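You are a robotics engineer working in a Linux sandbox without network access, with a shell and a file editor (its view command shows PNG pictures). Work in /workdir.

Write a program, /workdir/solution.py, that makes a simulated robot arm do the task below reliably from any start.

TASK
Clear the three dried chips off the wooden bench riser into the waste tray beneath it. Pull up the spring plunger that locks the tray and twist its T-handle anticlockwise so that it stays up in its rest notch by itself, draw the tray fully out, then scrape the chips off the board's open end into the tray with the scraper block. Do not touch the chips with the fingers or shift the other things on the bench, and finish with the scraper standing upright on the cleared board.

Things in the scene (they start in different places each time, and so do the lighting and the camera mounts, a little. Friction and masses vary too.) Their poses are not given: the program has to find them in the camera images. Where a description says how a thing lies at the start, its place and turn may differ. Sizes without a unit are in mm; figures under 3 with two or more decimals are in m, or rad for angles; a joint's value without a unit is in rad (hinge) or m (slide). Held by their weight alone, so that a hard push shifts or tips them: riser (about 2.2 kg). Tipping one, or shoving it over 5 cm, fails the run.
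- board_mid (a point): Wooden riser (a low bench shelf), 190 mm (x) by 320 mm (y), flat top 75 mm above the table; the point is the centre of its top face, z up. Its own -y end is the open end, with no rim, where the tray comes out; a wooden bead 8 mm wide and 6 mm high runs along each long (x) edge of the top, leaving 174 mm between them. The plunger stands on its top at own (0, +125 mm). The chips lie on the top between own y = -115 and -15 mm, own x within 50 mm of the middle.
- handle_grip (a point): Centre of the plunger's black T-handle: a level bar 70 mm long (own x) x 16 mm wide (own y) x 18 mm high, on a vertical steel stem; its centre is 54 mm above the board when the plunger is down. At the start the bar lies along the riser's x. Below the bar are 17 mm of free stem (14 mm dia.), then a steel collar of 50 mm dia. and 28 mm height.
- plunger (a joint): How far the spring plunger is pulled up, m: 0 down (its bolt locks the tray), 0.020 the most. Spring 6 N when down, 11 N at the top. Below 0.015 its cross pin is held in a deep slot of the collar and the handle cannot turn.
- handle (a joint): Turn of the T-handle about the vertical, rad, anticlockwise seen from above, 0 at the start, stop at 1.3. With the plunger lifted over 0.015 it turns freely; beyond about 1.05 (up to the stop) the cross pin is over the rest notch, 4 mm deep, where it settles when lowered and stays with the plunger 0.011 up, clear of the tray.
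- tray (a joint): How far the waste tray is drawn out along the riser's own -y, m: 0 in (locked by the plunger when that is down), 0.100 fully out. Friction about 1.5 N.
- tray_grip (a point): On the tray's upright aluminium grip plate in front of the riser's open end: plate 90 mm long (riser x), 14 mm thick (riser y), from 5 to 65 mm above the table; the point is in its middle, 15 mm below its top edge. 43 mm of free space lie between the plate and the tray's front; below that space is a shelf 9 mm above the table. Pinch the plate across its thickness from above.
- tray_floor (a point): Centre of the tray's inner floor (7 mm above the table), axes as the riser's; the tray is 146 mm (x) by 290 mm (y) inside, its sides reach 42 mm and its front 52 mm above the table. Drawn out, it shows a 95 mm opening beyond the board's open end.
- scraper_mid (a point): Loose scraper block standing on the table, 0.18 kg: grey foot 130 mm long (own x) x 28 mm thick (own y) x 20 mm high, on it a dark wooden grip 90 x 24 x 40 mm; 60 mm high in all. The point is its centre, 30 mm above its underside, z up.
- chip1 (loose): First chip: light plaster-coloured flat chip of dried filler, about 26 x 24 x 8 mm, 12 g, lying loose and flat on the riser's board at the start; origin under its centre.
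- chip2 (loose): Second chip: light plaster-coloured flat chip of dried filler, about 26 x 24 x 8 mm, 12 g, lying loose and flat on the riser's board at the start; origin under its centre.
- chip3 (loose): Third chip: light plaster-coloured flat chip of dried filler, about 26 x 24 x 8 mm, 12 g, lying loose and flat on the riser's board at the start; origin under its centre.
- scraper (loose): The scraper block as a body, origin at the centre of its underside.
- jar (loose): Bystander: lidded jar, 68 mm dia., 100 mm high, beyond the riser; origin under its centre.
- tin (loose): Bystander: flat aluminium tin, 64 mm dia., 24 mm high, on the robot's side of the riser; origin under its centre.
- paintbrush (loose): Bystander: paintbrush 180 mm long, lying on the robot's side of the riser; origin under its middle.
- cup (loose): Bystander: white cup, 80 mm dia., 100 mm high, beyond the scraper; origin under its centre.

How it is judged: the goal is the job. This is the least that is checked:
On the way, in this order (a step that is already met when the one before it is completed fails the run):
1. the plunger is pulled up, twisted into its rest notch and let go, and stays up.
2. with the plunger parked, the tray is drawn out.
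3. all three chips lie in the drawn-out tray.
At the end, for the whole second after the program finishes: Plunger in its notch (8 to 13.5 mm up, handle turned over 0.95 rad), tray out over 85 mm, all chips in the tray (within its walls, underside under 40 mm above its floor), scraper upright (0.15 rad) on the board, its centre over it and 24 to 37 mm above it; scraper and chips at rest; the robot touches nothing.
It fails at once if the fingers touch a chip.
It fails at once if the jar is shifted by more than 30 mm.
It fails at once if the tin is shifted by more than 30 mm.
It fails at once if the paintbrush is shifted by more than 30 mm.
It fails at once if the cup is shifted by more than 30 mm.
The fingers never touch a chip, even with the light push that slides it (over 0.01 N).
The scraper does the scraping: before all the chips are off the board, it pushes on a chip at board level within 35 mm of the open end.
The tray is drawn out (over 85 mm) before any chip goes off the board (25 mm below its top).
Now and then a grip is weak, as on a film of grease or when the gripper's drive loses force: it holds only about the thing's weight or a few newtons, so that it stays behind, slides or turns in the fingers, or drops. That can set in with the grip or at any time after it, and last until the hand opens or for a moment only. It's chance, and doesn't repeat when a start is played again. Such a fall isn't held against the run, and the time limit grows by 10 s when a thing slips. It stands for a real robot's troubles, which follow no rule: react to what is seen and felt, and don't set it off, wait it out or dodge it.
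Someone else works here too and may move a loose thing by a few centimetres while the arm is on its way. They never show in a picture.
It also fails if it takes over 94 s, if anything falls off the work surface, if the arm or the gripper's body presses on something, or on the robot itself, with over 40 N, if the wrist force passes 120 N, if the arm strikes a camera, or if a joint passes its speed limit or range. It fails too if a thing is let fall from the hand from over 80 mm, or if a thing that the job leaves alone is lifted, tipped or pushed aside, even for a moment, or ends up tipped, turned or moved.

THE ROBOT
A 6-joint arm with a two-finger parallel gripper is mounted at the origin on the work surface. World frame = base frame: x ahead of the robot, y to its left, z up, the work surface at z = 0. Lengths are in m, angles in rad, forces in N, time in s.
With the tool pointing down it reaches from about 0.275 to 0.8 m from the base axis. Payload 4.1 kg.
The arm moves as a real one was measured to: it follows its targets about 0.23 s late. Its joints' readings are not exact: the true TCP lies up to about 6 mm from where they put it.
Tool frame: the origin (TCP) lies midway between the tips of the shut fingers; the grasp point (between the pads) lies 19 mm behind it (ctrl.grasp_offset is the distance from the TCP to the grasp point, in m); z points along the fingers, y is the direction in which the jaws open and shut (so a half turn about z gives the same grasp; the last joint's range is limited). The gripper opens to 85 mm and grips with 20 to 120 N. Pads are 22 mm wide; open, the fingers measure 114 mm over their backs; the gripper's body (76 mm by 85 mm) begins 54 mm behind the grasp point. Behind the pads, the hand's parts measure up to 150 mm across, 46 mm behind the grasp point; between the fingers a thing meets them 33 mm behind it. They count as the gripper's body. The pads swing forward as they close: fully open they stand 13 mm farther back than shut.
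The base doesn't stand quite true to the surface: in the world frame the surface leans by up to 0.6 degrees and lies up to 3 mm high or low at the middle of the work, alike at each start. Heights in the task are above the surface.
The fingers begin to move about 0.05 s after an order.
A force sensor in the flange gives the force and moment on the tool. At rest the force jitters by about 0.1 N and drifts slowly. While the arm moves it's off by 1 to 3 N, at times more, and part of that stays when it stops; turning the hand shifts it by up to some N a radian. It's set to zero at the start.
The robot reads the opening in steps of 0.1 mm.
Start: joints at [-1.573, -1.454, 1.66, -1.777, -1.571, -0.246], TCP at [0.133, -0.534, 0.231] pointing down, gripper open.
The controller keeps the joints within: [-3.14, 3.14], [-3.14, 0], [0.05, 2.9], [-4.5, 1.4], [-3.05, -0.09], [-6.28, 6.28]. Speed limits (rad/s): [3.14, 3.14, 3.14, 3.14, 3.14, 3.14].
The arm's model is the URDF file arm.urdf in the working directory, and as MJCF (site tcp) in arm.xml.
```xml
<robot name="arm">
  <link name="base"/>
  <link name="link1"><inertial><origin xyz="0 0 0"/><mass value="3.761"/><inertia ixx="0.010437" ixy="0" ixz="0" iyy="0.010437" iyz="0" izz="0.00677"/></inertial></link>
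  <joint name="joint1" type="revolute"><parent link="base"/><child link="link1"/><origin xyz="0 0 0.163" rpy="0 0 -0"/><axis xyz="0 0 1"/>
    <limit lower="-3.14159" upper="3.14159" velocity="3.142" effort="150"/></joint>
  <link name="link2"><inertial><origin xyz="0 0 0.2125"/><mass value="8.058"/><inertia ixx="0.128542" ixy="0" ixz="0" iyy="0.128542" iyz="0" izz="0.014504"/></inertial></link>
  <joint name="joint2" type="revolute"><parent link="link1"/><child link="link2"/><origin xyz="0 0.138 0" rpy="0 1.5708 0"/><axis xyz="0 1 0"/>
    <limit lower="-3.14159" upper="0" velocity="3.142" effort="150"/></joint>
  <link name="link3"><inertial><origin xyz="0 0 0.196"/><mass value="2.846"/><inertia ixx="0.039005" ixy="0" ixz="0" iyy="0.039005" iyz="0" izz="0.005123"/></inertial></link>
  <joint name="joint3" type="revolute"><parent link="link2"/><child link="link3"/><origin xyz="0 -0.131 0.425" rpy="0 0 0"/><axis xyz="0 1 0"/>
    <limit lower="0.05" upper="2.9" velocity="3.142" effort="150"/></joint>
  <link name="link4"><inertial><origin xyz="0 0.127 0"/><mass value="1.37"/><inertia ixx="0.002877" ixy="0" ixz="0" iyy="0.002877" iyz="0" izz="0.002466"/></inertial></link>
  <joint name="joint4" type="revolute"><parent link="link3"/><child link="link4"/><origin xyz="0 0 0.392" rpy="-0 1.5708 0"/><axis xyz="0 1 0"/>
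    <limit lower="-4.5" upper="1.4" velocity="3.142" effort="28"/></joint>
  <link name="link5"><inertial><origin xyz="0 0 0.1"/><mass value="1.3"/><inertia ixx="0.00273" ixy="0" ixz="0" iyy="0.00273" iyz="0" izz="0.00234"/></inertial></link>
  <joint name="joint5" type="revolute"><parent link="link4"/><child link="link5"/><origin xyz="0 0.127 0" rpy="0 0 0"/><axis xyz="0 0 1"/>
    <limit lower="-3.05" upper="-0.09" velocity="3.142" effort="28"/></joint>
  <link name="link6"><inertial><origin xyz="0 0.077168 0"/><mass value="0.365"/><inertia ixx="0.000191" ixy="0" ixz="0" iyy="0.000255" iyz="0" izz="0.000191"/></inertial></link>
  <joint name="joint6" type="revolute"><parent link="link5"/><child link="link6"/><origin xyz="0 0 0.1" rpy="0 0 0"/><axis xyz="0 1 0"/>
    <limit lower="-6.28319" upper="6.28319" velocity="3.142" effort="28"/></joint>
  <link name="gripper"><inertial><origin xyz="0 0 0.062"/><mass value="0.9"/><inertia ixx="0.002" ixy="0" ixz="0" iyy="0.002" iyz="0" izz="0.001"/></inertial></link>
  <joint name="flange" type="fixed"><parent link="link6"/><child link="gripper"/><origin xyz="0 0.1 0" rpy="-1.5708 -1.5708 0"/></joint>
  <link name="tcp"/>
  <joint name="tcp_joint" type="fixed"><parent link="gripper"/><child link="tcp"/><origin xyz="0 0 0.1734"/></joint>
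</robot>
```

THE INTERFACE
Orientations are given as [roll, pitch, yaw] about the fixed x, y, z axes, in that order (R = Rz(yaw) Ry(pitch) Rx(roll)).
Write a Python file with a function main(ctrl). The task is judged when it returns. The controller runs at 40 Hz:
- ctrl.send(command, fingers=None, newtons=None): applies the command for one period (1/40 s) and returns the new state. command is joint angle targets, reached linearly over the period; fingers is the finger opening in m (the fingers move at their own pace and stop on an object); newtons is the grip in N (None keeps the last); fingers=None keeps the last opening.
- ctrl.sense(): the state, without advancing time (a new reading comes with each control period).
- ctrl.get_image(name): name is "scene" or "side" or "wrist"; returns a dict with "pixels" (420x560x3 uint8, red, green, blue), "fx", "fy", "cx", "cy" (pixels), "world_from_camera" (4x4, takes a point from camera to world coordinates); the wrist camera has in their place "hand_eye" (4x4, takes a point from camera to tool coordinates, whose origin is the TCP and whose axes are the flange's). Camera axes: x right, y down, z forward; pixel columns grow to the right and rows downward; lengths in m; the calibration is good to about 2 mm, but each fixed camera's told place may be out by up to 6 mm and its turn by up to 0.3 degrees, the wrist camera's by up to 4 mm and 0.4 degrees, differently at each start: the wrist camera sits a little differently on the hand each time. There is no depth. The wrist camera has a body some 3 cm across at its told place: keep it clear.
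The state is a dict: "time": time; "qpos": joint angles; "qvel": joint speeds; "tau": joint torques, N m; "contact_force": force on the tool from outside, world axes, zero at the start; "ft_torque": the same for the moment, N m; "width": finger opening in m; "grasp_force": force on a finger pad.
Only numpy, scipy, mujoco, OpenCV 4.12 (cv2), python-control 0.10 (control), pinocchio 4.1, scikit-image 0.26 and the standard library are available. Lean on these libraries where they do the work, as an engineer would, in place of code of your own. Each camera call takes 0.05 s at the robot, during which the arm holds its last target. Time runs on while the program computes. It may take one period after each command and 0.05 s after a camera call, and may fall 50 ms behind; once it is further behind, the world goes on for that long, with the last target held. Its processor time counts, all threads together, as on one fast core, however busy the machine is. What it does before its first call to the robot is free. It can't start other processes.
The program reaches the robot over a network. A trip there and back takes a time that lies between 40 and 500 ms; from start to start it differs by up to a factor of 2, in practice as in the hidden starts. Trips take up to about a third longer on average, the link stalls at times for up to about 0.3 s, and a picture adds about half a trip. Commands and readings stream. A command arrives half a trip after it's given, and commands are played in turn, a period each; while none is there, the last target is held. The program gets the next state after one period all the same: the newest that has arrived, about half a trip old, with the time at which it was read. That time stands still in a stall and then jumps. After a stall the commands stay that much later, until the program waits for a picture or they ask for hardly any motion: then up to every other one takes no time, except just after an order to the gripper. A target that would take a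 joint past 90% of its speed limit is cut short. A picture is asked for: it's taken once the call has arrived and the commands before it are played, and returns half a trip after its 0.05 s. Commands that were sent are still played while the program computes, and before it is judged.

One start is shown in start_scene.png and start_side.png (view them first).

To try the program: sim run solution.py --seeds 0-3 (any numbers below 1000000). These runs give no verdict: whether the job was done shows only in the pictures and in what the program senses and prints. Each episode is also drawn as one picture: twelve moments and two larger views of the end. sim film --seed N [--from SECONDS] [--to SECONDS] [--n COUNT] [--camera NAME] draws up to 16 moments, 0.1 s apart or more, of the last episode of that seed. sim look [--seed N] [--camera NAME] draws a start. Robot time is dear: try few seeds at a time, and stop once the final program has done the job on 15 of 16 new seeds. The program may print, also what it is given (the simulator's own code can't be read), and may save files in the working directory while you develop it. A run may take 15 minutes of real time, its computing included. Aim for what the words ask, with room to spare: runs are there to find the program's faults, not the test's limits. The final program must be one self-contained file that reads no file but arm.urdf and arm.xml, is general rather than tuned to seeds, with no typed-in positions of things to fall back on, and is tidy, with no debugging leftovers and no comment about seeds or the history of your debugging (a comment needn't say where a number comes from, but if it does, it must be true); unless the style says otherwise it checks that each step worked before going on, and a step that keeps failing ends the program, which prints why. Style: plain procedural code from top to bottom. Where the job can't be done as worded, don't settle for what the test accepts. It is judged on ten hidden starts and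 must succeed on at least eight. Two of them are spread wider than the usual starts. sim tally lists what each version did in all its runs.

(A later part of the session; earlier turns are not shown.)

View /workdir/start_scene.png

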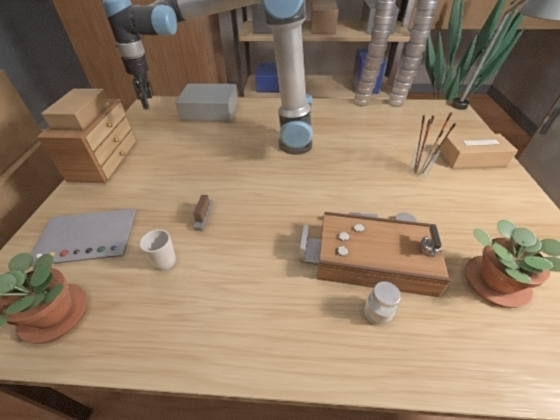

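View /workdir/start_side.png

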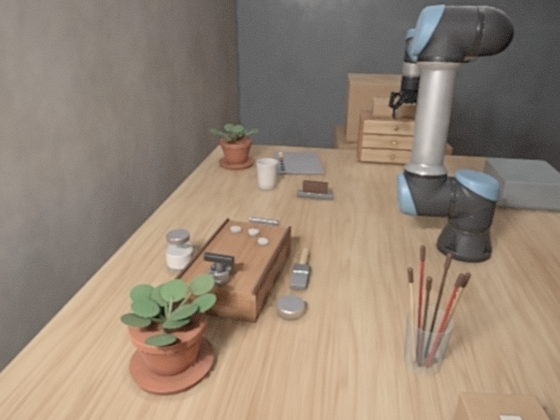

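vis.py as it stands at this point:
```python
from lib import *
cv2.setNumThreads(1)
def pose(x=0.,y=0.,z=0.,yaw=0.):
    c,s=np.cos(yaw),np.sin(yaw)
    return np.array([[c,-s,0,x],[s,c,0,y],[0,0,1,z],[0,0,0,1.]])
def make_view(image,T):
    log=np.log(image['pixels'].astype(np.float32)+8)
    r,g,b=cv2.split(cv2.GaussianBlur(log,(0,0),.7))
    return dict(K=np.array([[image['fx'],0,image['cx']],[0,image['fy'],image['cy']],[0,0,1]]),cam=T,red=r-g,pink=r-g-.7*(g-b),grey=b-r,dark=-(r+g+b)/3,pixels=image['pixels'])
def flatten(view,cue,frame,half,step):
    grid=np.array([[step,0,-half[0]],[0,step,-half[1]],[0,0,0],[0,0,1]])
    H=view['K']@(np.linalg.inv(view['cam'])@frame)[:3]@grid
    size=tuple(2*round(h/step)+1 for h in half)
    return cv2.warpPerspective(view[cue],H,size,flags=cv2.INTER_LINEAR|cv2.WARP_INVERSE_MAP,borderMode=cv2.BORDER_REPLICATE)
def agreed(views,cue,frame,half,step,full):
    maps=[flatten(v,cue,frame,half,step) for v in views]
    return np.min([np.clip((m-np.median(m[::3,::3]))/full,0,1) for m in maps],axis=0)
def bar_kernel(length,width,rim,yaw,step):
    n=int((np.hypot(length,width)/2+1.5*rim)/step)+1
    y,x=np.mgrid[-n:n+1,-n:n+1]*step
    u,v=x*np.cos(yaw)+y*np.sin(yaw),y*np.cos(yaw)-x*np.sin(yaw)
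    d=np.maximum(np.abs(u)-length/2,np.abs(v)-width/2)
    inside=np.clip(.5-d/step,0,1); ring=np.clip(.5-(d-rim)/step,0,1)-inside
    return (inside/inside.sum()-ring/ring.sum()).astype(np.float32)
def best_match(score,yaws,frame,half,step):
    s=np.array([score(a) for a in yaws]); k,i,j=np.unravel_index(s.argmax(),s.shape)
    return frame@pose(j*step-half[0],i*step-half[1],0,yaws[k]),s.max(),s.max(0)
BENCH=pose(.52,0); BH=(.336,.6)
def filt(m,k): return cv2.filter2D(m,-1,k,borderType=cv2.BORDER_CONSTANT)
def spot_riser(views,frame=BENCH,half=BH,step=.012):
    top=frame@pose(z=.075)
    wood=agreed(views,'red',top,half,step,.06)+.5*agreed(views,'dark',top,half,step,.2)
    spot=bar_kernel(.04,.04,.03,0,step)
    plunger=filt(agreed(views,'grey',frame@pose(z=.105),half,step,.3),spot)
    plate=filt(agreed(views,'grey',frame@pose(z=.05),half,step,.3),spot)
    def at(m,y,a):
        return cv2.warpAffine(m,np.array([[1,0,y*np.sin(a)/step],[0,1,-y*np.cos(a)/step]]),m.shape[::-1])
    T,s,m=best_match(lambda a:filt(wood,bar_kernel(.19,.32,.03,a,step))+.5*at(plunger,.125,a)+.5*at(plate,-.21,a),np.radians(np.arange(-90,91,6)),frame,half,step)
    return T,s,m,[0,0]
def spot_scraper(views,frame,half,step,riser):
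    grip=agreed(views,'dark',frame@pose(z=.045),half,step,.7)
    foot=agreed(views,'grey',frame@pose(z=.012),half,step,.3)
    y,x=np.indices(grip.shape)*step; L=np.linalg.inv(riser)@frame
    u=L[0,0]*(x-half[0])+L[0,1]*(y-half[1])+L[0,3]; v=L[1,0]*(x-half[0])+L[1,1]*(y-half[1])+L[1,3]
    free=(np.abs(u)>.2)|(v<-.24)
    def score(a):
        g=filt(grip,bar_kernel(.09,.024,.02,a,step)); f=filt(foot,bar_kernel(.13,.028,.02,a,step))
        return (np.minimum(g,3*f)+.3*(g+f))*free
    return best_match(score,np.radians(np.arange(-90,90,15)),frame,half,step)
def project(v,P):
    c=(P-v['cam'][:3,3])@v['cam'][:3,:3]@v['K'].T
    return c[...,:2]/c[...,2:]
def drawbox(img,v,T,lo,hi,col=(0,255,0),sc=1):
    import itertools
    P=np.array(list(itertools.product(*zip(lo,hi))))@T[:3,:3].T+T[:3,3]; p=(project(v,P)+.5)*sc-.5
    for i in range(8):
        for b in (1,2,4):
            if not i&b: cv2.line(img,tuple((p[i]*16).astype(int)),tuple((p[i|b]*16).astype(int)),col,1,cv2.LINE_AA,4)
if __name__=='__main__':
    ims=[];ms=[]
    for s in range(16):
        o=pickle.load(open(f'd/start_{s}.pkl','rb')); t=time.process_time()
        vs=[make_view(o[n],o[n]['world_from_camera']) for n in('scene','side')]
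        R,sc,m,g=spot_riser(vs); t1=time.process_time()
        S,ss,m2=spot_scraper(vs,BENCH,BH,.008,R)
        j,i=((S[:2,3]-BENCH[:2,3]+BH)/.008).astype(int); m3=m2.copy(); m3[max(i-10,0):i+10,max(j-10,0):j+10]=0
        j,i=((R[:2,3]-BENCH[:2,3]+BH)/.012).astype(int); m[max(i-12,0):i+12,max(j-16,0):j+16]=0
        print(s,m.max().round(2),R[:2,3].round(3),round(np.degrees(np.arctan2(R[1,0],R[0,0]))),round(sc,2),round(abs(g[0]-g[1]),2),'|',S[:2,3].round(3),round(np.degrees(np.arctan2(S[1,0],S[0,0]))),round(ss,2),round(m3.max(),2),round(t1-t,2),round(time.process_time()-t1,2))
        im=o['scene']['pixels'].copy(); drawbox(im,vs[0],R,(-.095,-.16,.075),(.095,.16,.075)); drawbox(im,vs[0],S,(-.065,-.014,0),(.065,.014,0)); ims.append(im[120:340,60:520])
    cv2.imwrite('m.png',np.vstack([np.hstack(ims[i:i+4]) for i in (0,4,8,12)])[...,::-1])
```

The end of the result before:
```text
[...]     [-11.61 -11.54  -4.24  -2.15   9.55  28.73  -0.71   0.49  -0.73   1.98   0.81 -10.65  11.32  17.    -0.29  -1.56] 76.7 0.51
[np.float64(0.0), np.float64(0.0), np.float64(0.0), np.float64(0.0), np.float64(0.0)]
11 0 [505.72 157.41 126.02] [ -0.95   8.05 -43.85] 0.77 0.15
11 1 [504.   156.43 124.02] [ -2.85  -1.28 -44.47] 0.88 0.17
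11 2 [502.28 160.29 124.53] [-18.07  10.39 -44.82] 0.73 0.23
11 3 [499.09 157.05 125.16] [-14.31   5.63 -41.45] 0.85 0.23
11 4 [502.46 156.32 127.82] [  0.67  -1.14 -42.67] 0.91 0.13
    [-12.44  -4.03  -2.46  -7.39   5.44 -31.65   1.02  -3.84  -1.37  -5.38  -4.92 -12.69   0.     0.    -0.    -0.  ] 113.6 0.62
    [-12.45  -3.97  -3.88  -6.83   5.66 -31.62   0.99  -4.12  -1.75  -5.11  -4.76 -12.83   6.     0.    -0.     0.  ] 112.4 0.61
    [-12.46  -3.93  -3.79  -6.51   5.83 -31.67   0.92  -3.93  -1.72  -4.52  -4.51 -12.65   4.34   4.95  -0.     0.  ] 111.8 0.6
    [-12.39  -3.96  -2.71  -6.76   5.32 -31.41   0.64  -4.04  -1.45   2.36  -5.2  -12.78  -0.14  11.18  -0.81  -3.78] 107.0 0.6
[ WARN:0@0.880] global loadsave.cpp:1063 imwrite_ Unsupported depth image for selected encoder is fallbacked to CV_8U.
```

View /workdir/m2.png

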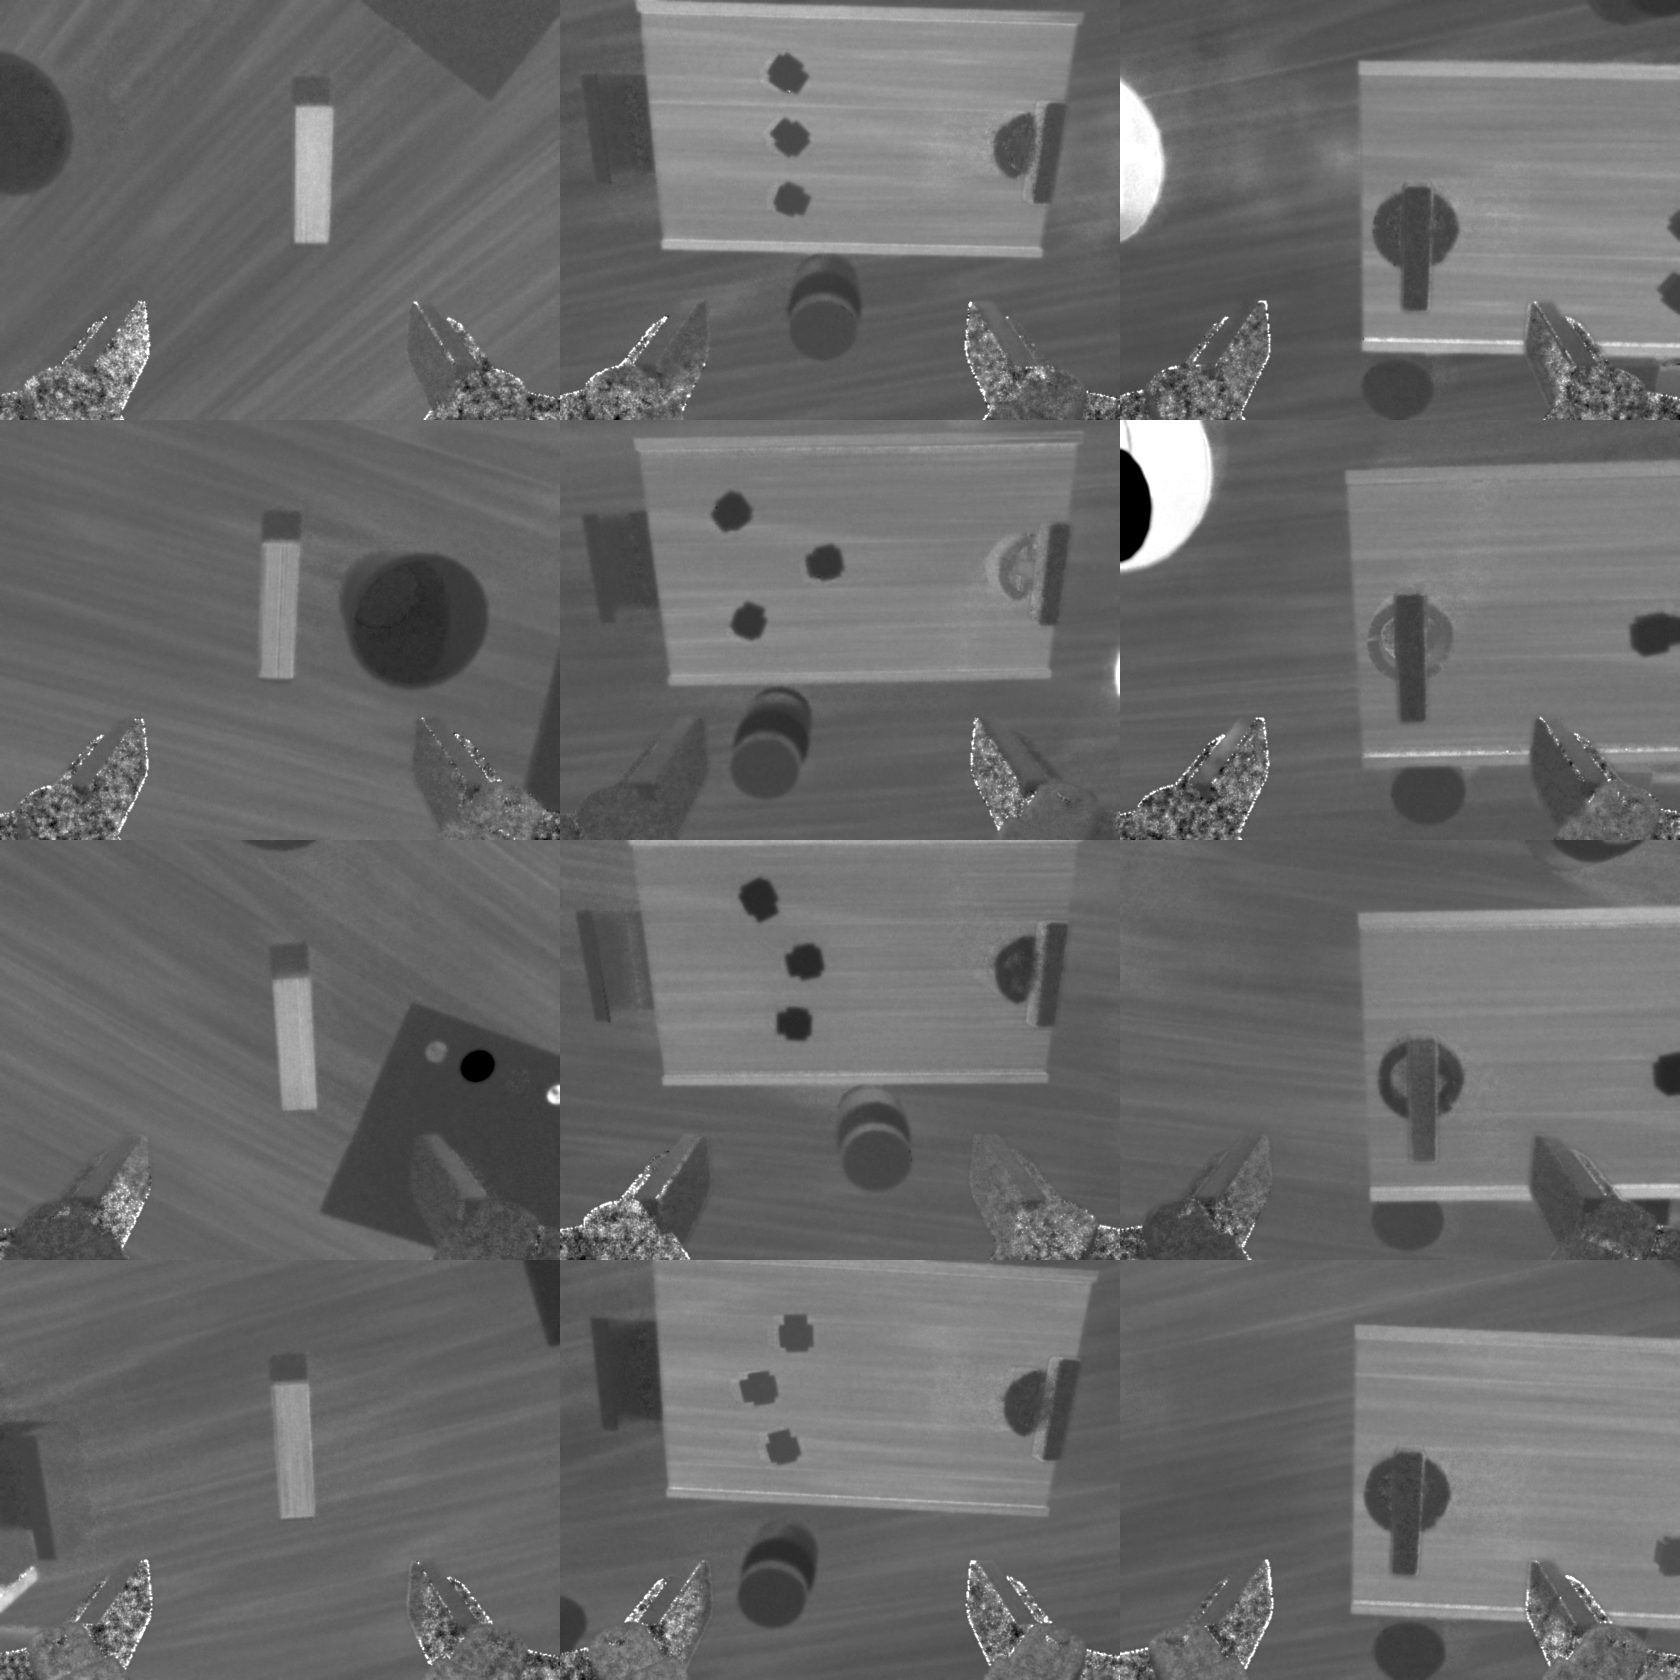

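```bash
cd /workdir; cat > solution.py <<'E'
"""Park the plunger, draw the tray and scrape the chips off the riser into it.

The fixed cameras find the things roughly. The wrist camera then measures them by fitting the
outlines of their known shapes to the picture. Poses are 4x4 matrices, lengths are in m.
The riser's frame and the scraper's frame have their origins under their centres.
"""
import itertools
from types import SimpleNamespace

import cv2
import mujoco
import numpy as np
from scipy.optimize import least_squares
from scipy.spatial.transform import Rotation

cv2.setNumThreads(1)
MODEL = mujoco.MjModel.from_xml_path("arm.xml")
DATA = mujoco.MjData(MODEL)

PERIOD = 0.025
LEAD = 0.11              # targets run this far ahead, in s, to offset part of the arm's lag
JOINT_SPEED = 2.5
OPEN = 0.085
TRIES = 4

BOARD_TOP = 0.075
BOARD_END = 0.160
PLUNGER_Y = 0.125
BAR_Z = BOARD_TOP + 0.054
PLATE_Y = -0.210
TRAY_TRAVEL = 0.100
NOTCH_ANGLE = 1.19
NOTCH_LIFT = 0.011
RIM_LIFT = 0.015         # the cross pin lies on the collar, between slot and notch
TURN_LIFT = 0.018
SCRAPE_GAP = 0.0015


def part(low, high, spacing, **cues):
    """A box, the spacing of samples on its x and y edges, and the cues that fall across its outline."""
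    return SimpleNamespace(box=np.array([low, high]), spacing=spacing, cues=cues)


BOARD = part((-.087, -.160, .065), (.087, .160, .075), (.008, None), pink=4)
BEADS = part((-.095, -.160, .075), (.095, .160, .081), (None, .012), pink=4)
BAR = part((-.0347, -.0078, -.008), (.0347, .0078, .008), (.005, .003), dark=1, grey=.5)
PLATE = part((-.045, -.007, .060), (.045, .007, .065), (.005, .004), grey=2)
FOOT = part((-.065, -.014, 0), (.065, .014, .020), (.008, .004), grey=2)
GRIP = part((-.045, -.012, .020), (.045, .012, .060), (.008, .004), pink=4, dark=.3)

# The robot: last command, last reading, and the measured errors of camera mount and tool turn.
arm = SimpleNamespace(ctrl=None, q=None, state=None, mount=np.eye(4), twist=np.eye(4))


class Failed(Exception):
    """A step keeps failing."""


def say(text):
    print(f"{arm.state['time']:5.1f} s  {text}")


# ---------------------------------------------------------------- geometry

def pose(x=0., y=0., z=0., yaw=0., pitch=0., roll=0.):
    T = np.eye(4)
    T[:3, :3] = Rotation.from_euler("xyz", [roll, pitch, yaw]).as_matrix()
    T[:3, 3] = x, y, z
    return T


def hand(x=0., y=0., z=0., yaw=0.):
    """Tool pointing down, jaws along y, the wrist camera on the -x side."""
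    return pose(x, y, z, yaw + np.pi, roll=np.pi)


def raised(T, height):
    return pose(z=height) @ T


def yaw_of(T):
    return np.arctan2(T[1, 0], T[0, 0])


def level(T):
    return pose(*T[:3, 3], yaw_of(T))


def between(A, B):
    """B as seen from A."""
    return np.linalg.inv(A) @ B


def apply(T, points):
    return np.asarray(points) @ T[:3, :3].T + T[:3, 3]


def corners(box):
    return np.array(list(itertools.product(*zip(*box))))


def forward(q):
    DATA.qpos[:] = q
    mujoco.mj_kinematics(MODEL, DATA)
    T = np.eye(4)
    T[:3, :3], T[:3, 3] = DATA.site_xmat[0].reshape(3, 3), DATA.site_xpos[0]
    return T @ arm.twist


def inverse(T, q):
    jacobian = np.zeros((6, 6))
    for _ in range(40):
        now = forward(q)
        error = np.r_[T[:3, 3] - now[:3, 3], cv2.Rodrigues(T[:3, :3] @ now[:3, :3].T)[0].ravel()]
        if np.abs(error).max() < 2e-5:
            return q
        mujoco.mj_comPos(MODEL, DATA)
        mujoco.mj_jacSite(MODEL, DATA, jacobian[:3], jacobian[3:], 0)
        step = np.linalg.solve(jacobian, error)
        q = q + step * min(1, 0.3 / np.abs(step).max())
    raise Failed(f"the point {T[:3, 3].round(3)} is out of reach")


def finger_boxes(width):
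    """Boxes around the fingers and their links, in the tool frame."""
    half, tip = width / 2, -0.013 * (width / OPEN) ** 2
    return [((-x, side * inner, tip - back), (x, side * outer, tip - front))
            for side in (-1, 1)
            for x, inner, outer, front, back in ((.012, half, half + .015, 0, .040),
                                                 (.018, half - .012, half + .034, .040, .060),
                                                 (.018, half - .012, .070, .060, .100))]


# ---------------------------------------------------------------- motion

def send(q, **gripper):
    arm.q = q
    arm.state = arm.ctrl.send(q, **gripper)


def target():
    return forward(arm.q)


def settle(tolerance=0.001):
    for _ in range(80):
        send(arm.q)
        if np.abs(arm.state["qpos"] - arm.q).max() < tolerance:
            return


def wrench():
    """Force and moment on the resting tool."""
    readings = []
    for _ in range(4):
        send(arm.q)
        readings.append(np.r_[arm.state["contact_force"], arm.state["ft_torque"]])
    return np.mean(readings, axis=0)


def play(path, stop=None, fingers=None):
    """Send joint targets and wait for the arm. If stop(state) comes true, return to that state."""
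    for i in range(len(path) + 80):
        send(path[min(i, len(path) - 1)], fingers=fingers if i == 0 else None)
        if stop and stop(arm.state):
            send(arm.q)
            start, end = arm.q, arm.state["qpos"]
            for share in np.linspace(0, 1, 4 + int(np.abs(end - start).max() / .03))[1:]:
                send(start + share * (end - start))
            settle()
            return False
        if i >= len(path) - 1 and np.abs(arm.state["qpos"] - arm.q).max() < 0.002:
            break
    return True


def timed(joints, seconds):
    """Smooth start and stop along joint waypoints, slowed where a joint would be too fast."""
    joints = np.array(joints)
    knots = np.linspace(0, 1, len(joints))
    while True:
        u = np.linspace(0, 1, int(seconds / PERIOD) + 2)
        share = u ** 3 * (10 - 15 * u + 6 * u ** 2) + LEAD / seconds * 30 * (u * (1 - u)) ** 2
        path = np.column_stack([np.interp(share, knots, column) for column in joints.T])
        if np.abs(np.diff(path, axis=0)).max() < JOINT_SPEED * PERIOD:
            return path[1:]
        seconds *= 1.08


def line(goal, count):
    """Joint waypoints along the straight line from the present target to goal."""
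    start, joints = target(), [arm.q]
    turn = Rotation.from_matrix(goal[:3, :3] @ start[:3, :3].T).as_rotvec()
    for share in np.linspace(0, 1, count + 1)[1:]:
        T = start + share * (goal - start)
        T[:3, :3] = cv2.Rodrigues(share * turn)[0] @ start[:3, :3]
        joints.append(inverse(T, joints[-1]))
    return joints


def move(goal, speed=0.3, turn_speed=2.0, stop=None, fingers=None):
    """Straight move at a mean speed; False if it was stopped."""
    way = between(target(), goal)
    distance, angle = np.linalg.norm(way[:3, 3]), Rotation.from_matrix(way[:3, :3]).magnitude()
    seconds = 0.35 + max(distance / speed, angle / turn_speed)
    return play(timed(line(goal, 4 + int(distance / 0.015)), seconds), stop, fingers)


def swing(goal, turn):
    """Joint move to goal, the last joint kept near a given turn of the hand about the vertical."""
    seed = arm.q.copy()
    seed[0] = np.arctan2(goal[1, 3], goal[0, 3])
    seed[5] = seed[0] - turn
    play(timed([arm.q, inverse(goal, seed)], 1.2))


def pressed(limit, direction=(0, 0, 1)):
    """A stop condition: the force along direction has grown by limit from what it is now."""
    rest = wrench()[:3]
    return lambda state: (state["contact_force"] - rest) @ direction > limit


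def set_fingers(width, newtons=None):
    """Order the fingers and wait until they have arrived or stand on something."""
    send(arm.q, fingers=width, newtons=newtons)
    widths = [arm.state["width"]]
    for _ in range(80):
        send(arm.q)
        widths.append(arm.state["width"])
        still = len(widths) > 8 and np.ptp(widths[-5:]) < 0.0003
        if abs(widths[-1] - width) < 0.002 or (still and abs(widths[-1] - widths[0]) > 0.004):
            break
    return widths[-1]


def pinch(grasp, thickness, newtons):
    """Go down around a thing and close on it; False if the fingers meet something else."""
    if not move(grasp, 0.1, stop=pressed(10)):
        say("the fingers struck something on the way down")
        return False
    width = set_fingers(0, newtons)
    if abs(width - thickness) > 0.004:
        say(f"the fingers closed to {width * 1000:.1f} mm")
        return False
    return True


# ---------------------------------------------------------------- pictures

def make_view(image, camera, hidden=None):
    """Colour cues of a picture. Pink tells the red woods from the bench, in light and in shadow."""
    r, g, b = cv2.split(cv2.GaussianBlur(cv2.log(image["pixels"].astype(np.float32) + 8), (0, 0), 0.7))
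    return {"K": np.array([[image["fx"], 0, image["cx"]], [0, image["fy"], image["cy"]], [0, 0, 1]]),
            "camera": camera, "pink": r - g - 0.7 * (g - b), "grey": b - r, "dark": -(r + g + b) / 3,
            "seen": np.ones_like(r)}


def fixed_views():
    images = [arm.ctrl.get_image(name) for name in ("scene", "side")]
    return [make_view(image, image["world_from_camera"]) for image in images]


def wrist_view():
    settle()
    image = arm.ctrl.get_image("wrist")
    send(arm.q)
    tool, eye = forward(arm.state["qpos"]), image["hand_eye"] @ arm.mount
    view = make_view(image, tool @ eye)
    view["tool"], view["eye"] = tool, eye
    for box in finger_boxes(arm.state["width"]):
        shape = cv2.convexHull(project(view["K"], eye, corners(box)).astype(np.int32))
        cv2.fillConvexPoly(view["seen"], shape, 0)
    view["seen"] = cv2.erode(view["seen"], np.ones((15, 15)))
    return view


def project(K, camera, points):
    rays = (points - camera[:3, 3]) @ camera[:3, :3] @ K.T
    return rays[..., :2] / rays[..., 2:]


def flatten(view, cue, frame, half, step):
    """A cue mapped onto the xy plane of frame, over +-half, with rows along y."""
    grid = np.array([[step, 0, -half[0]], [0, step, -half[1]], [0, 0, 0], [0, 0, 1]])
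    H = view["K"] @ between(view["camera"], frame)[:3] @ grid
    size = tuple(2 * round(h / step) + 1 for h in half)
    return cv2.warpPerspective(view[cue], H, size, flags=cv2.INTER_LINEAR | cv2.WARP_INVERSE_MAP)


def agreed(views, cue, full, frame, half, step):
    """From 0 to 1, how far a cue stands out on a plane in all the views that see the place."""
    maps = []
    for view in views:
        values, seen = (flatten(view, name, frame, half, step) for name in (cue, "seen"))
        seen = seen > 0.99
        if seen.any():
            maps.append(np.where(seen, np.clip((values - np.median(values[seen])) / full, 0, 1), np.nan))
    if not maps:
        raise Failed("the place to be searched is out of sight")
    return np.nan_to_num(np.fmin.reduce(maps))


def contrast(values, step, length, width, yaw=0., rim=0.025):
    """At each place of a map, the mean in a rectangle less the mean in a rim around it."""
    n = int((np.hypot(length, width) / 2 + 1.5 * rim) / step) + 1
    y, x = np.mgrid[-n:n + 1, -n:n + 1] * step
    out = np.maximum(np.abs(x * np.cos(yaw) + y * np.sin(yaw)) - length / 2,
                     np.abs(y * np.cos(yaw) - x * np.sin(yaw)) - width / 2)
    inside = np.clip(0.5 - out / step, 0, 1)
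    ring = np.clip(0.5 - (out - rim) / step, 0, 1) - inside
    kernel = inside / inside.sum() - ring / ring.sum()
    return cv2.filter2D(values, -1, kernel.astype(np.float32), borderType=cv2.BORDER_CONSTANT)


def best_place(scores, yaws, frame, half, step):
    k, row, column = np.unravel_index(np.argmax(scores), np.shape(scores))
    return frame @ pose(column * step - half[0], row * step - half[1], 0, yaws[k])


def outline(shape, eye):
    """Points on the silhouette of a part seen from eye, and the edges' directions there."""
    box, points, directions = shape.box, [np.zeros((0, 3))], [np.zeros((0, 3))]
    facing = np.array([eye < box[0], eye > box[1]])
    for axis, spacing in enumerate(shape.spacing):
        for side, end in itertools.product((0, 1), repeat=2):
            if spacing and facing[side, 1 - axis] != facing[end, 2]:
                along = np.arange(box[0, axis] + spacing / 2, box[1, axis], spacing)
                edge = np.tile([box[side, 0], box[side, 1], box[end, 2]], (len(along), 1))
                edge[:, axis] = along
                points.append(edge)
                directions.append(np.tile(np.eye(3)[axis], (len(along), 1)))
    return np.vstack(points), np.vstack(directions)


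def find_edges(view, camera, placed, index, reach):
    """Search within reach pixels of one part's outline for its edge in the picture.

    Returns outline points, the edge pixels found for them, the outward normals there,
    and how many points were in sight.
    """
    shape, frame = placed[index]
    points, directions = outline(shape, between(frame, camera)[:3, 3])
    visible = np.ones(len(points), bool)
    for other, other_frame in placed:
        if other is not shape and all(other.spacing):
            start = apply(between(other_frame, frame), points)
            t = (other.box[:, None] - start) / (between(other_frame, camera)[:3, 3] - start + 1e-9)
            visible &= t.min(0).max(1).clip(0.002) > t.max(0).min(1)

    def pixels(p):
        return project(view["K"], camera, apply(frame, p))

    uv = pixels(points)
    tangent = pixels(points + 0.001 * directions) - uv
    tangent /= np.linalg.norm(tangent, axis=1, keepdims=True)
    normal = tangent[:, ::-1] * [1, -1]
    normal *= np.sign(np.sum(normal * (uv - pixels(shape.box.mean(0))), axis=1, keepdims=True))
    steps = np.arange(-reach - 1., reach + 2)
    grid = (uv[:, None, None] + steps[:, None, None] * normal[:, None, None]
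            + np.linspace(-3, 3, 5)[:, None] * tangent[:, None, None])
    grid = grid.astype(np.float32).reshape(len(uv), -1, 2)

    def profile(cue):
        return cv2.remap(view[cue], grid, None, cv2.INTER_LINEAR).reshape(len(uv), len(steps), -1).mean(2)

    # Brightness is sharper than colour, but shadows mislead it from afar.
    cues = dict(shape.cues, dark=1) if reach <= 4 else shape.cues
    fall = sum(weight * np.maximum(-np.gradient(profile(cue), axis=1), 0) for cue, weight in cues.items())
    seen = cv2.erode(profile("seen"), np.ones((1, 3))) > 0.99
    fall *= seen
    visible &= seen[:, reach + 1]
    peak = (fall * np.exp(-0.5 * (steps / reach) ** 2))[:, 1:-1].argmax(1) + 1
    before, at, after = (fall[np.arange(len(uv)), peak + k] for k in (-1, 0, 1))
    found = visible & (at > 0.025) & (at >= before) & (at >= after)
    offset = steps[peak] + 0.5 * (before - after) / (before - 2 * at + after - 1e-9)
    return points[found], (uv + offset[:, None] * normal)[found], normal[found], visible.sum()


def fit(views, place, sigma, reaches, aim=lambda view, p: view["camera"]):
    """Adjust parameters, of prior spread sigma, until the parts' outlines lie on the pictures' edges.

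    place(p) lists (part, pose) pairs and aim(view, p) gives the camera's pose.
    Returns p and, for each part, the share of its outline that lies on an edge.
    """
    sigma = np.array(sigma)
    p = np.zeros(len(sigma))

    def misses(p):
        placed, cameras = place(p), [aim(view, p) for view in views]
        return [np.sum((project(views[v]["K"], cameras[v], apply(placed[j][1], points)) - uv) * normal, axis=1)
                for v, j, points, uv, normal, _ in edges]

    def cost(scaled):
        r = np.concatenate(misses(scaled * sigma)) * 4 / reach
        return np.r_[0.7 * np.sign(r) * np.sqrt(np.log1p(r * r)), scaled]

    for reach in reaches:
        placed = place(p)
        edges = [(v, j, *find_edges(view, aim(view, p), placed, j, reach))
                 for v, view in enumerate(views) for j in range(len(placed))]
        if len(p):
            p = least_squares(cost, p / sigma, max_nfev=6).x * sigma
    hits = np.reshape([np.sum(np.abs(m) < 1.5) for m in misses(p)], (len(views), -1)).sum(0)
    return p, hits / np.reshape([edge[-1] for edge in edges], (len(views), -1)).sum(0).clip(8)


def best_guess(view, shape, poses):
    """Index of the pose at which a part's outline matches the picture best."""
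    return int(np.argmax([fit([view], lambda p: [(shape, T)], [], [3])[1][0] for T in poses]))


# ---------------------------------------------------------------- finding things

BENCH, BENCH_HALF = pose(x=0.52), (0.336, 0.6)   # the part of the bench in front of the arm


def spot_riser(views):
    """Rough pose: a pink board with a grey plunger at one end and a grey plate beyond the other."""
    step, yaws = 0.012, np.radians(np.arange(-180, 180, 6))

    def layer(cue, full, z):
        return agreed(views, cue, full, raised(BENCH, z), BENCH_HALF, step)

    def seen_at(values, y, yaw):
        offset = np.array([[1, 0, y * np.sin(yaw) / step], [0, 1, -y * np.cos(yaw) / step]])
        return cv2.warpAffine(values, offset, values.shape[::-1])

    wood = layer("pink", 0.05, BOARD_TOP)
    plunger, plate = (contrast(layer("grey", 0.3, z), step, .04, .04) for z in (0.105, 0.05))
    boards = [contrast(wood, step, .19, .32, yaw) for yaw in yaws[:len(yaws) // 2]] * 2
    scores = [board + 0.4 * (seen_at(plunger, PLUNGER_Y, yaw) + seen_at(plate, PLATE_Y, yaw))
              for board, yaw in zip(boards, yaws)]
    return best_place(scores, yaws, BENCH, BENCH_HALF, step)


def spot_scraper(views, frame, half, step, riser=None):
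    """Rough pose on the plane of frame, a dark pink bar on a grey one; not on or beside riser."""
    yaws = np.radians(np.arange(-90, 90, 12))
    top, low = raised(frame, 0.05), raised(frame, 0.012)
    grip = (agreed(views, "dark", 0.6, top, half, step) + agreed(views, "pink", 0.08, top, half, step)) / 2
    foot = agreed(views, "grey", 0.3, low, half, step)
    scores = []
    for yaw in yaws:
        upper, lower = contrast(grip, step, .09, .024, yaw), contrast(foot, step, .13, .028, yaw)
        scores.append(np.minimum(upper, 3 * lower) + 0.5 * upper + 0.2 * lower)
    if riser is not None:
        y, x = np.indices(grip.shape) * step
        own = apply(between(riser, frame), np.stack([x - half[0], y - half[1], 0 * x], axis=-1))
        scores = scores * ((np.abs(own[..., 0]) > 0.2) | (own[..., 1] < -0.24))
    return best_place(scores, yaws, frame, half, step)


def spot_cup(views, scraper):
    """Centre of the cup's mouth if the cup stands near the scraper, else None."""
    frame, half, step = raised(scraper, 0.095), (0.2, 0.2), 0.004
    score = contrast(agreed(views, "grey", 0.15, frame, half, step), step, .068, .068, rim=0.015)
    return best_place([score], [0], frame, half, step)[:3, 3] if score.max() > 0.4 else None


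def bar_pose(riser, angle, lift):
    return riser @ pose(0, PLUNGER_Y, BAR_Z + lift, angle)


def measure_riser(view, riser, spread=0.004):
    def place(p):
        T = riser @ pose(*p)
        return [(BOARD, T), (BEADS, T)]

    reaches = (40, 30, 16, 8, 4) if spread > 0.01 else (12, 6, 3)
    p, match = fit([view], place, [spread, spread, spread / 4, 5 * spread], reaches)
    if match.min() < 0.3:
        raise Failed(f"the riser's outline is not where it should be (match {match.round(2)})")
    return riser @ pose(*p)


def calibrate(views, riser):
    """From views with the hand turned both ways: the camera's mount, the tool's turn and the riser."""
    def place(p):
        T = riser @ pose(*p[:6])
        return [(BOARD, T), (BEADS, T), (BAR, bar_pose(T, p[15], 0) @ pose(p[13], p[14]))]

    def aim(view, p):
        return view["tool"] @ pose(yaw=p[12]) @ view["eye"] @ pose(*p[6:12])

    sigma = [.005, .005, .005, .02, .004, .004] + [.0025] * 3 + [.003] * 3 + [.008, .0005, .0005, .02]
    p, match = fit(views, place, sigma, (20, 10, 4, 3), aim)
    if match.min() < 0.4:
        raise Failed(f"the views of the riser disagree (match {match.round(2)})")
    arm.mount, arm.twist = pose(*p[6:12]), pose(yaw=p[12])
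    say(f"camera offset {(p[6:9] * 1000).round(1)} mm, tool turn {p[12]:.3f} rad, match {match.round(2)}")
    bar = place(p)[2][1]
    return level(bar) @ np.linalg.inv(bar_pose(np.eye(4), p[15], 0))


def measure_handle(view, riser):
    """The handle's angle and the plunger's lift."""
    guesses = [(0., 0.)] + [(a, NOTCH_LIFT if a > 1.05 else RIM_LIFT) for a in np.arange(0.08, 1.32, 0.04)]
    angle, lift = guesses[best_guess(view, BAR, [bar_pose(riser, *guess) for guess in guesses])]
    p, match = fit([view], lambda p: [(BAR, bar_pose(riser, angle, lift) @ pose(*p))],
                   [.001, .001, .001, .05], (6, 4, 3))
    if match[0] < 0.35:
        raise Failed("the handle cannot be made out")
    say(f"handle at {angle + p[3]:.2f} rad, match {match[0]:.2f}")
    return angle + p[3], lift


def measure_tray(view, riser):
    """How far the tray is out."""
    guesses = np.arange(0, TRAY_TRAVEL + 0.003, 0.002)
    frame, half = riser @ pose(0, PLATE_Y - 0.05, 0.065), (0.03, 0.08)
    grey = flatten(view, "grey", frame, half, 0.001).mean(1)
    edge = np.argmax(grey[3:] - grey[:-3]) * 0.001 + 0.0015 - half[1]
    out = 0.05 - edge - 0.007
    p, match = fit([view], lambda p: [(PLATE, riser @ pose(p[0], PLATE_Y - out - p[1]))], [.001, .003], (6, 4, 3))
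    if match[0] < 0.25:
        raise Failed("the tray's grip plate cannot be made out")
    say(f"tray {(out + p[1]) * 1000:.1f} mm out, match {match[0]:.2f}")
    return out + p[1]


def measure_scraper(view, near, half):
    """Pose of the scraper standing upright on the plane of near, or None."""
    rough = spot_scraper([view], near, half, 0.004)

    def place(p):
        T = rough @ pose(*p)
        return [(FOOT, T), (GRIP, T)]

    p, match = fit([view], place, [.006, .006, .002, .15], (20, 12, 6, 3))
    say(f"scraper at {(rough @ pose(*p))[:3, 3].round(4)}, match {match.round(2)}")
    return rough @ pose(*p) if match.mean() > 0.45 else None


def measure_hold(view, grasp):
    """The tool's pose in the frame of the held scraper, which may have slid or turned; or None."""
    pivot = view["tool"] @ pose(z=-arm.ctrl.grasp_offset)

    def held(p):
        return pivot @ pose(p[0], p[1], p[2] + arm.ctrl.grasp_offset, pitch=p[3]) @ np.linalg.inv(grasp)

    p, match = fit([view], lambda p: [(FOOT, held(p)), (GRIP, held(p))], [.005, .0005, .005, .03], (24, 12, 6, 3))
    say(f"scraper in the hand: off by {(p[:3] * 1000).round(1)} mm, {p[3]:.3f} rad, match {match.round(2)}")
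    return between(held(p), view["tool"]) if match.mean() > 0.35 else None


def chips_on_board(view, riser):
    """Riser x and y of each pale patch on the board, clear of the plunger."""
    frame, half, step = riser @ pose(0, -0.045, BOARD_TOP + 0.008), (0.084, 0.113), 0.001
    pink, dark, seen = (flatten(view, cue, frame, half, step) for cue in ("pink", "dark", "seen"))
    seen = seen > 0.99
    pale = seen & (pink < np.median(pink[seen]) - 0.05) & (dark < np.median(dark[seen]) - 0.05)
    pale = cv2.morphologyEx(pale.astype(np.uint8), cv2.MORPH_OPEN, np.ones((11, 11)))
    _, _, stats, centres = cv2.connectedComponentsWithStats(pale)
    chips = centres[1:][stats[1:, cv2.CC_STAT_AREA] > 200] * step - half + [0, -0.045]
    say(f"chips on the board at {(chips * 1000).round().tolist()} mm")
    return chips


# ---------------------------------------------------------------- the job

def survey(riser):
    """Measure the riser from three poses; the hand ends above the handle."""
    swing(riser @ hand(-0.005, -0.02, 0.30, np.pi), yaw_of(riser))
    views = [wrist_view()]
    riser = measure_riser(views[0], riser, spread=0.02)
    move(riser @ hand(0, PLUNGER_Y, 0.20, np.pi))
    views.append(wrist_view())
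    play(timed([arm.q, arm.q + [0, 0, 0, 0, 0, np.pi]], 1.5))
    views.append(wrist_view())
    return calibrate(views, riser)


def turn_handle(riser, angle, lift):
    """One try at pulling the plunger up and turning it into the notch. Ends with the hand open."""
    def grasp(angle, lift):
        return bar_pose(riser, angle, lift) @ hand(z=-0.014)

    move(raised(grasp(angle, lift), 0.04), 0.15, fingers=0.04)
    if pinch(grasp(angle, lift), 0.016, 70):
        rest = wrench()
        move(grasp(angle, TURN_LIFT), 0.03)
        lifted = wrench()
        pull = rest[2] - lifted[2]
        say(f"plunger pulled with {pull:.1f} N")
        if pull < 6:
            say("the handle slipped")
            move(grasp(angle, lift), 0.03, stop=pressed(12))
        else:
            def jammed(state):
                return lifted[5] - state["ft_torque"][2] > 0.4

            if (move(grasp(angle + 0.12, TURN_LIFT), turn_speed=0.3, stop=jammed)
                    and move(grasp(NOTCH_ANGLE, TURN_LIFT), turn_speed=0.8, stop=jammed)):
                move(grasp(NOTCH_ANGLE, NOTCH_LIFT), 0.03)
            else:
                say("the handle will not turn")
                move(grasp(angle, TURN_LIFT))
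                move(grasp(angle, lift), 0.03, stop=pressed(12))
    set_fingers(0.04)


def park_plunger(riser):
    angle = lift = 0.
    for _ in range(TRIES):
        turn_handle(riser, angle, lift)
        move(raised(target(), 0.20 - target()[2, 3]), 0.2)
        move(riser @ hand(0, PLUNGER_Y, 0.20), fingers=OPEN)
        view = wrist_view()
        riser = measure_riser(view, riser)
        angle, lift = measure_handle(view, riser)
        if angle > 1.07:
            return riser
    raise Failed("the plunger does not stay in its notch")


def overview(riser):
    """Look at the board and the tray from above."""
    move(riser @ hand(0.005, -0.13, 0.30), fingers=OPEN)
    view = wrist_view()
    return view, measure_riser(view, riser)


def draw_tray(riser):
    for attempt in range(TRIES + 1):
        view, riser = overview(riser)
        out = measure_tray(view, riser)
        if out > TRAY_TRAVEL - 0.006:
            return view, riser
        if attempt == TRIES:
            raise Failed("the tray does not come out")
        grasp = riser @ hand(0, PLATE_Y - out, 0.040)
        move(raised(grasp, 0.055), fingers=0.036)
        if pinch(grasp, 0.014, 40):
            held_back = pressed(9, riser[:3, 1])
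            if not move(grasp @ pose(y=out - TRAY_TRAVEL + 0.0005), 0.06, stop=held_back):
                say("the tray is held back")
        set_fingers(0.032)
        move(raised(target(), 0.08), 0.2)


def choose_grasp(scraper, cup):
    """Tool pose in the scraper's frame: upright and central, or shifted and leaning to miss the cup."""
    points = np.vstack([np.linspace(a, b, 6) for box in finger_boxes(0.042)
                        for a, b in itertools.combinations(corners(box), 2)])
    options = []
    for shift, lean in ((0, 0), (.015, 0), (.025, .25), (.03, .5), (.032, .7)):
        for side in (-1, 1):
            grasp = pose(side * shift, 0, 0.046, pitch=side * lean) @ hand(z=-arm.ctrl.grasp_offset)
            if cup is None:
                return grasp
            way = apply(scraper @ grasp, points) - cup
            clearance = np.linalg.norm(way[way[:, 2] < 0.012, :2], axis=1).min() - 0.04
            if clearance > 0.008:
                return grasp
            options.append((clearance, grasp))
    return max(options, key=lambda option: option[0])[1]


def facing(scraper, riser):
    """The scraper's pose, or its half turn, whichever is turned less against the riser."""
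    return scraper if between(riser, scraper)[0, 0] > 0 else scraper @ pose(yaw=np.pi)


def pick_scraper(scraper, riser, start_views):
    """One try at taking the scraper. Returns its pose and the hold, which is None after a miss."""
    scraper = facing(scraper, riser)
    move(scraper @ hand(0.02, 0, 0.2), fingers=OPEN)
    view = wrist_view()
    scraper = measure_scraper(view, scraper, (0.1, 0.1))
    if scraper is None:
        raise Failed("no upright scraper is to be seen")
    scraper = facing(scraper, riser)
    cup = spot_cup(start_views + [view], scraper) if scraper[2, 3] < 0.04 else None
    say(f"cup {None if cup is None else apply(np.linalg.inv(scraper), cup).round(3)}")
    for _ in range(TRIES):
        grasp = choose_grasp(scraper, cup)
        if cup is not None:
            move(raised(scraper @ grasp, 0.1), fingers=0.042)
        move(raised(scraper @ grasp, 0.055), 0.2, fingers=0.042)
        expected, scraper = scraper, measure_scraper(wrist_view(), scraper, (0.06, 0.06))
        if scraper is None:
            move(raised(target(), 0.08), 0.2)
            return expected, None
        scraper = facing(scraper, riser)
        if np.linalg.norm((scraper - expected)[:2, 3]) < 0.005:
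            break
        move(raised(target(), 0.045), 0.2)
    move(raised(scraper @ grasp, 0.045), 0.1)
    if pinch(scraper @ grasp, 0.024, 60):
        move(raised(target(), 0.015), 0.06)
        hold = measure_hold(wrist_view(), grasp)
        if hold is not None and np.linalg.norm((hold - grasp)[:3, 3]) < 0.006:
            return scraper, grasp
        say("the scraper slipped")
        move(raised(target(), -0.013), 0.03, stop=pressed(5))
    set_fingers(0.042)
    move(raised(target(), 0.12), 0.2)
    return scraper, None


def dropped(state):
    return state["width"] < 0.018


def touch_down(depth):
    """Sink slowly until the held scraper meets something; False if it does not within depth."""
    stop = pressed(3.5)
    joints = line(raised(target(), -depth), 1)
    return not play(np.linspace(*joints, int(depth / 0.006 / PERIOD)), stop)


def sweep(riser, scraper, grasp, chips):
    """Carry the scraper behind the chips, push them off, and leave it standing. Returns its place."""
    x = np.clip((chips[:, 0].min() + chips[:, 0].max()) / 2, -0.012, 0.012)
    y = np.clip(chips[:, 1].max() + 0.05, -0.08, 0.032)
    landing = riser @ pose(x, y, BOARD_TOP)
    height = 0.05 + landing[2, 3]
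    if not (move(raised(scraper, height - scraper[2, 3]) @ grasp, 0.2, stop=dropped)
            and move(raised(landing, 0.05) @ grasp, 0.25, stop=dropped)
            and move(raised(landing, 0.02) @ grasp, 0.1, stop=dropped)):
        say("the scraper fell")
        return level(target() @ np.linalg.inv(grasp))
    hold = measure_hold(wrist_view(), grasp)
    move(raised(landing, 0.005) @ grasp, 0.06)
    if not touch_down(0.012):
        raise Failed("the scraper does not meet the board")
    say(f"board felt {(target() @ np.linalg.inv(grasp) - landing)[2, 3] * 1000:.1f} mm above where it was seen")
    start = raised(target(), SCRAPE_GAP)
    move(start, 0.03)
    end = start.copy()
    end[:3, 3] -= riser[:3, 1] * (y + BOARD_END - 0.013)
    blocked = pressed(8, riser[:3, 1])
    if not move(end, 0.055, stop=blocked):
        say("the scraper is blocked")
    move(start, 0.15)
    touch_down(0.006)
    return landing


def main(ctrl):
    arm.ctrl, arm.state = ctrl, ctrl.sense()
    arm.q = arm.state["qpos"]
    try:
        start_views = fixed_views()
        riser = spot_riser(start_views)
        scraper = spot_scraper(start_views, BENCH, BENCH_HALF, 0.008, riser)
        riser = survey(riser)
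        riser = park_plunger(riser)
        view, riser = draw_tray(riser)
        scraper = raised(scraper, riser[2, 3])
        chips = chips_on_board(view, riser)
        for _ in range(TRIES):
            scraper, grasp = pick_scraper(scraper, riser, start_views)
            if grasp is None:
                continue
            scraper = sweep(riser, scraper, grasp, chips)
            set_fingers(0.04)
            move(raised(target(), 0.08), 0.2)
            view, riser = overview(riser)
            chips = chips_on_board(view, riser)
            measure_scraper(view, scraper, (0.05, 0.05))
            if len(chips) == 0:
                say("done")
                return
        raise Failed("chips are still on the board")
    except Failed as reason:
        say(f"stopped: {reason}")
E
cat > hook.py <<'E'


# ---- development logging
import pickle as _pk
_main = main
def main(ctrl):
    log = dict(states=[], images=[], says=[], views=[])
    class W:
        grasp_offset = ctrl.grasp_offset
        def sense(s): return ctrl.sense()
        def send(s, q, **k):
            st = ctrl.send(q, **k); log['states'].append((np.array(q), k, st)); return st
        def get_image(s, n):
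            im = ctrl.get_image(n); log['images'].append((n, len(log['states']), dict(im), arm.mount, arm.twist)); return im
    try:
        _main(W())
    finally:
        tag = '%06d' % int(abs(log['images'][0][2]['world_from_camera'][1, 3]) * 1e7 % 1e6)
        print('TAG', tag); _pk.dump(log, open(f'd/r_{tag}.pkl', 'wb'))
E
cat > run.sh <<'E'
cd /workdir; cat solution.py hook.py > dev.py; sim run dev.py --seeds $1 > d/out.txt 2>&1; cat d/out.txt >> d/all.txt
awk '/^seed [0-9]+:/{s=$2; sub(":","",s)} /TAG/{print s,$2}' d/out.txt | while read s t; do mv d/r_$t.pkl d/run_$s.pkl; done; grep -v TAG d/out.txt
E
cat > t1.py <<'E'
import solution as S, numpy as np, pickle, time
from solution import *
arm.state={'time':0}
np.set_printoptions(precision=3,suppress=True)
for s in range(16):
    o=pickle.load(open(f'd/start_{s}.pkl','rb')); vs=[make_view(o[n],o[n]['world_from_camera']) for n in('scene','side')]
    sc=[]; bp=S.best_place
    def spy(scores,*a):
        m=np.max(scores,0); i,j=np.unravel_index(m.argmax(),m.shape); b=m.max(); m[max(i-12,0):i+12,max(j-12,0):j+12]=0; sc.append((round(float(b),2),round(float(m.max()),2))); return bp(scores,*a)
    S.best_place=spy
    R=spot_riser(vs); C=spot_scraper(vs,BENCH,BENCH_HALF,.008,R); cup=spot_cup(vs,C); S.best_place=bp
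    print(s,R[:2,3],round(np.degrees(yaw_of(R))),C[:2,3],round(np.degrees(yaw_of(C))),sc,None if cup is None else apply(np.linalg.inv(C),cup))
E
python t1.py
```

```text
0 [0.532 0.144] -12 [ 0.528 -0.368] 6 [(0.76, 0.4), (0.91, 0.25), (0.67, 0.3)] [0.156 0.    0.095]
1 [0.508 0.276] 12 [ 0.464 -0.304] -18 [(0.88, 0.36), (0.99, 0.34), (0.5, 0.4)] [ 0.144 -0.168  0.095]
2 [0.556 0.18 ] -12 [ 0.496 -0.408] -42 [(0.84, 0.34), (0.86, 0.25), (0.58, 0.49)] [0.036 0.168 0.095]
3 [0.616 0.156] 0 [ 0.528 -0.376] -6 [(0.81, 0.38), (0.83, 0.25), (0.7, 0.42)] [0.168 0.032 0.095]
4 [0.52  0.192] -12 [ 0.416 -0.368] -30 [(0.76, 0.43), (0.78, 0.23), (0.6, 0.41)] [ 0.168 -0.052  0.095]
5 [0.628 0.168] -6 [ 0.384 -0.408] -18 [(0.85, 0.41), (0.86, 0.35), (0.54, 0.35)] [ 0.168 -0.04   0.095]
6 [0.52  0.228] -6 [ 0.608 -0.272] 18 [(0.74, 0.33), (0.99, 0.29), (0.55, 0.38)] [ 0.    -0.08   0.095]
7 [0.496 0.132] -6 [ 0.48  -0.248] 42 [(0.75, 0.43), (0.75, 0.21)] None
8 [0.448 0.3  ] 6 [ 0.504 -0.304] -6 [(0.76, 0.39), (0.9, 0.25), (0.54, 0.52)] [ 0.072 -0.168  0.095]
9 [0.532 0.108] 6 [ 0.576 -0.416] 42 [(0.6, 0.37), (0.69, 0.22), (0.69, 0.47)] [ 0.148 -0.012  0.095]
10 [0.508 0.12 ] -12 [ 0.504 -0.4  ] 30 [(0.83, 0.39), (0.84, 0.26), (0.47, 0.44)] [ 0.136 -0.02   0.095]
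11 [0.484 0.036] -12 [ 0.424 -0.336] -18 [(0.68, 0.37), (0.79, 0.22), (0.58, 0.4)] [ 0.168 -0.12   0.095]
12 [0.58  0.168] -6 [ 0.392 -0.304] -6 [(0.75, 0.35), (0.6, 0.24), (0.8, 0.26)] [ 0.168 -0.168  0.095]
13 [0.604 0.216] -6 [ 0.456 -0.344] -42 [(0.76, 0.36), (0.73, 0.27), (0.65, 0.61)] [ 0.168 -0.056  0.095]
14 [0.652 0.06 ] 12 [ 0.416 -0.272] 18 [(0.77, 0.43), (0.82, 0.26)] None
15 [0.544 0.18 ] -12 [ 0.464 -0.256] 6 [(0.82, 0.4), (0.93, 0.36), (0.47, 0.18)] [ 0.168 -0.136  0.095]
```

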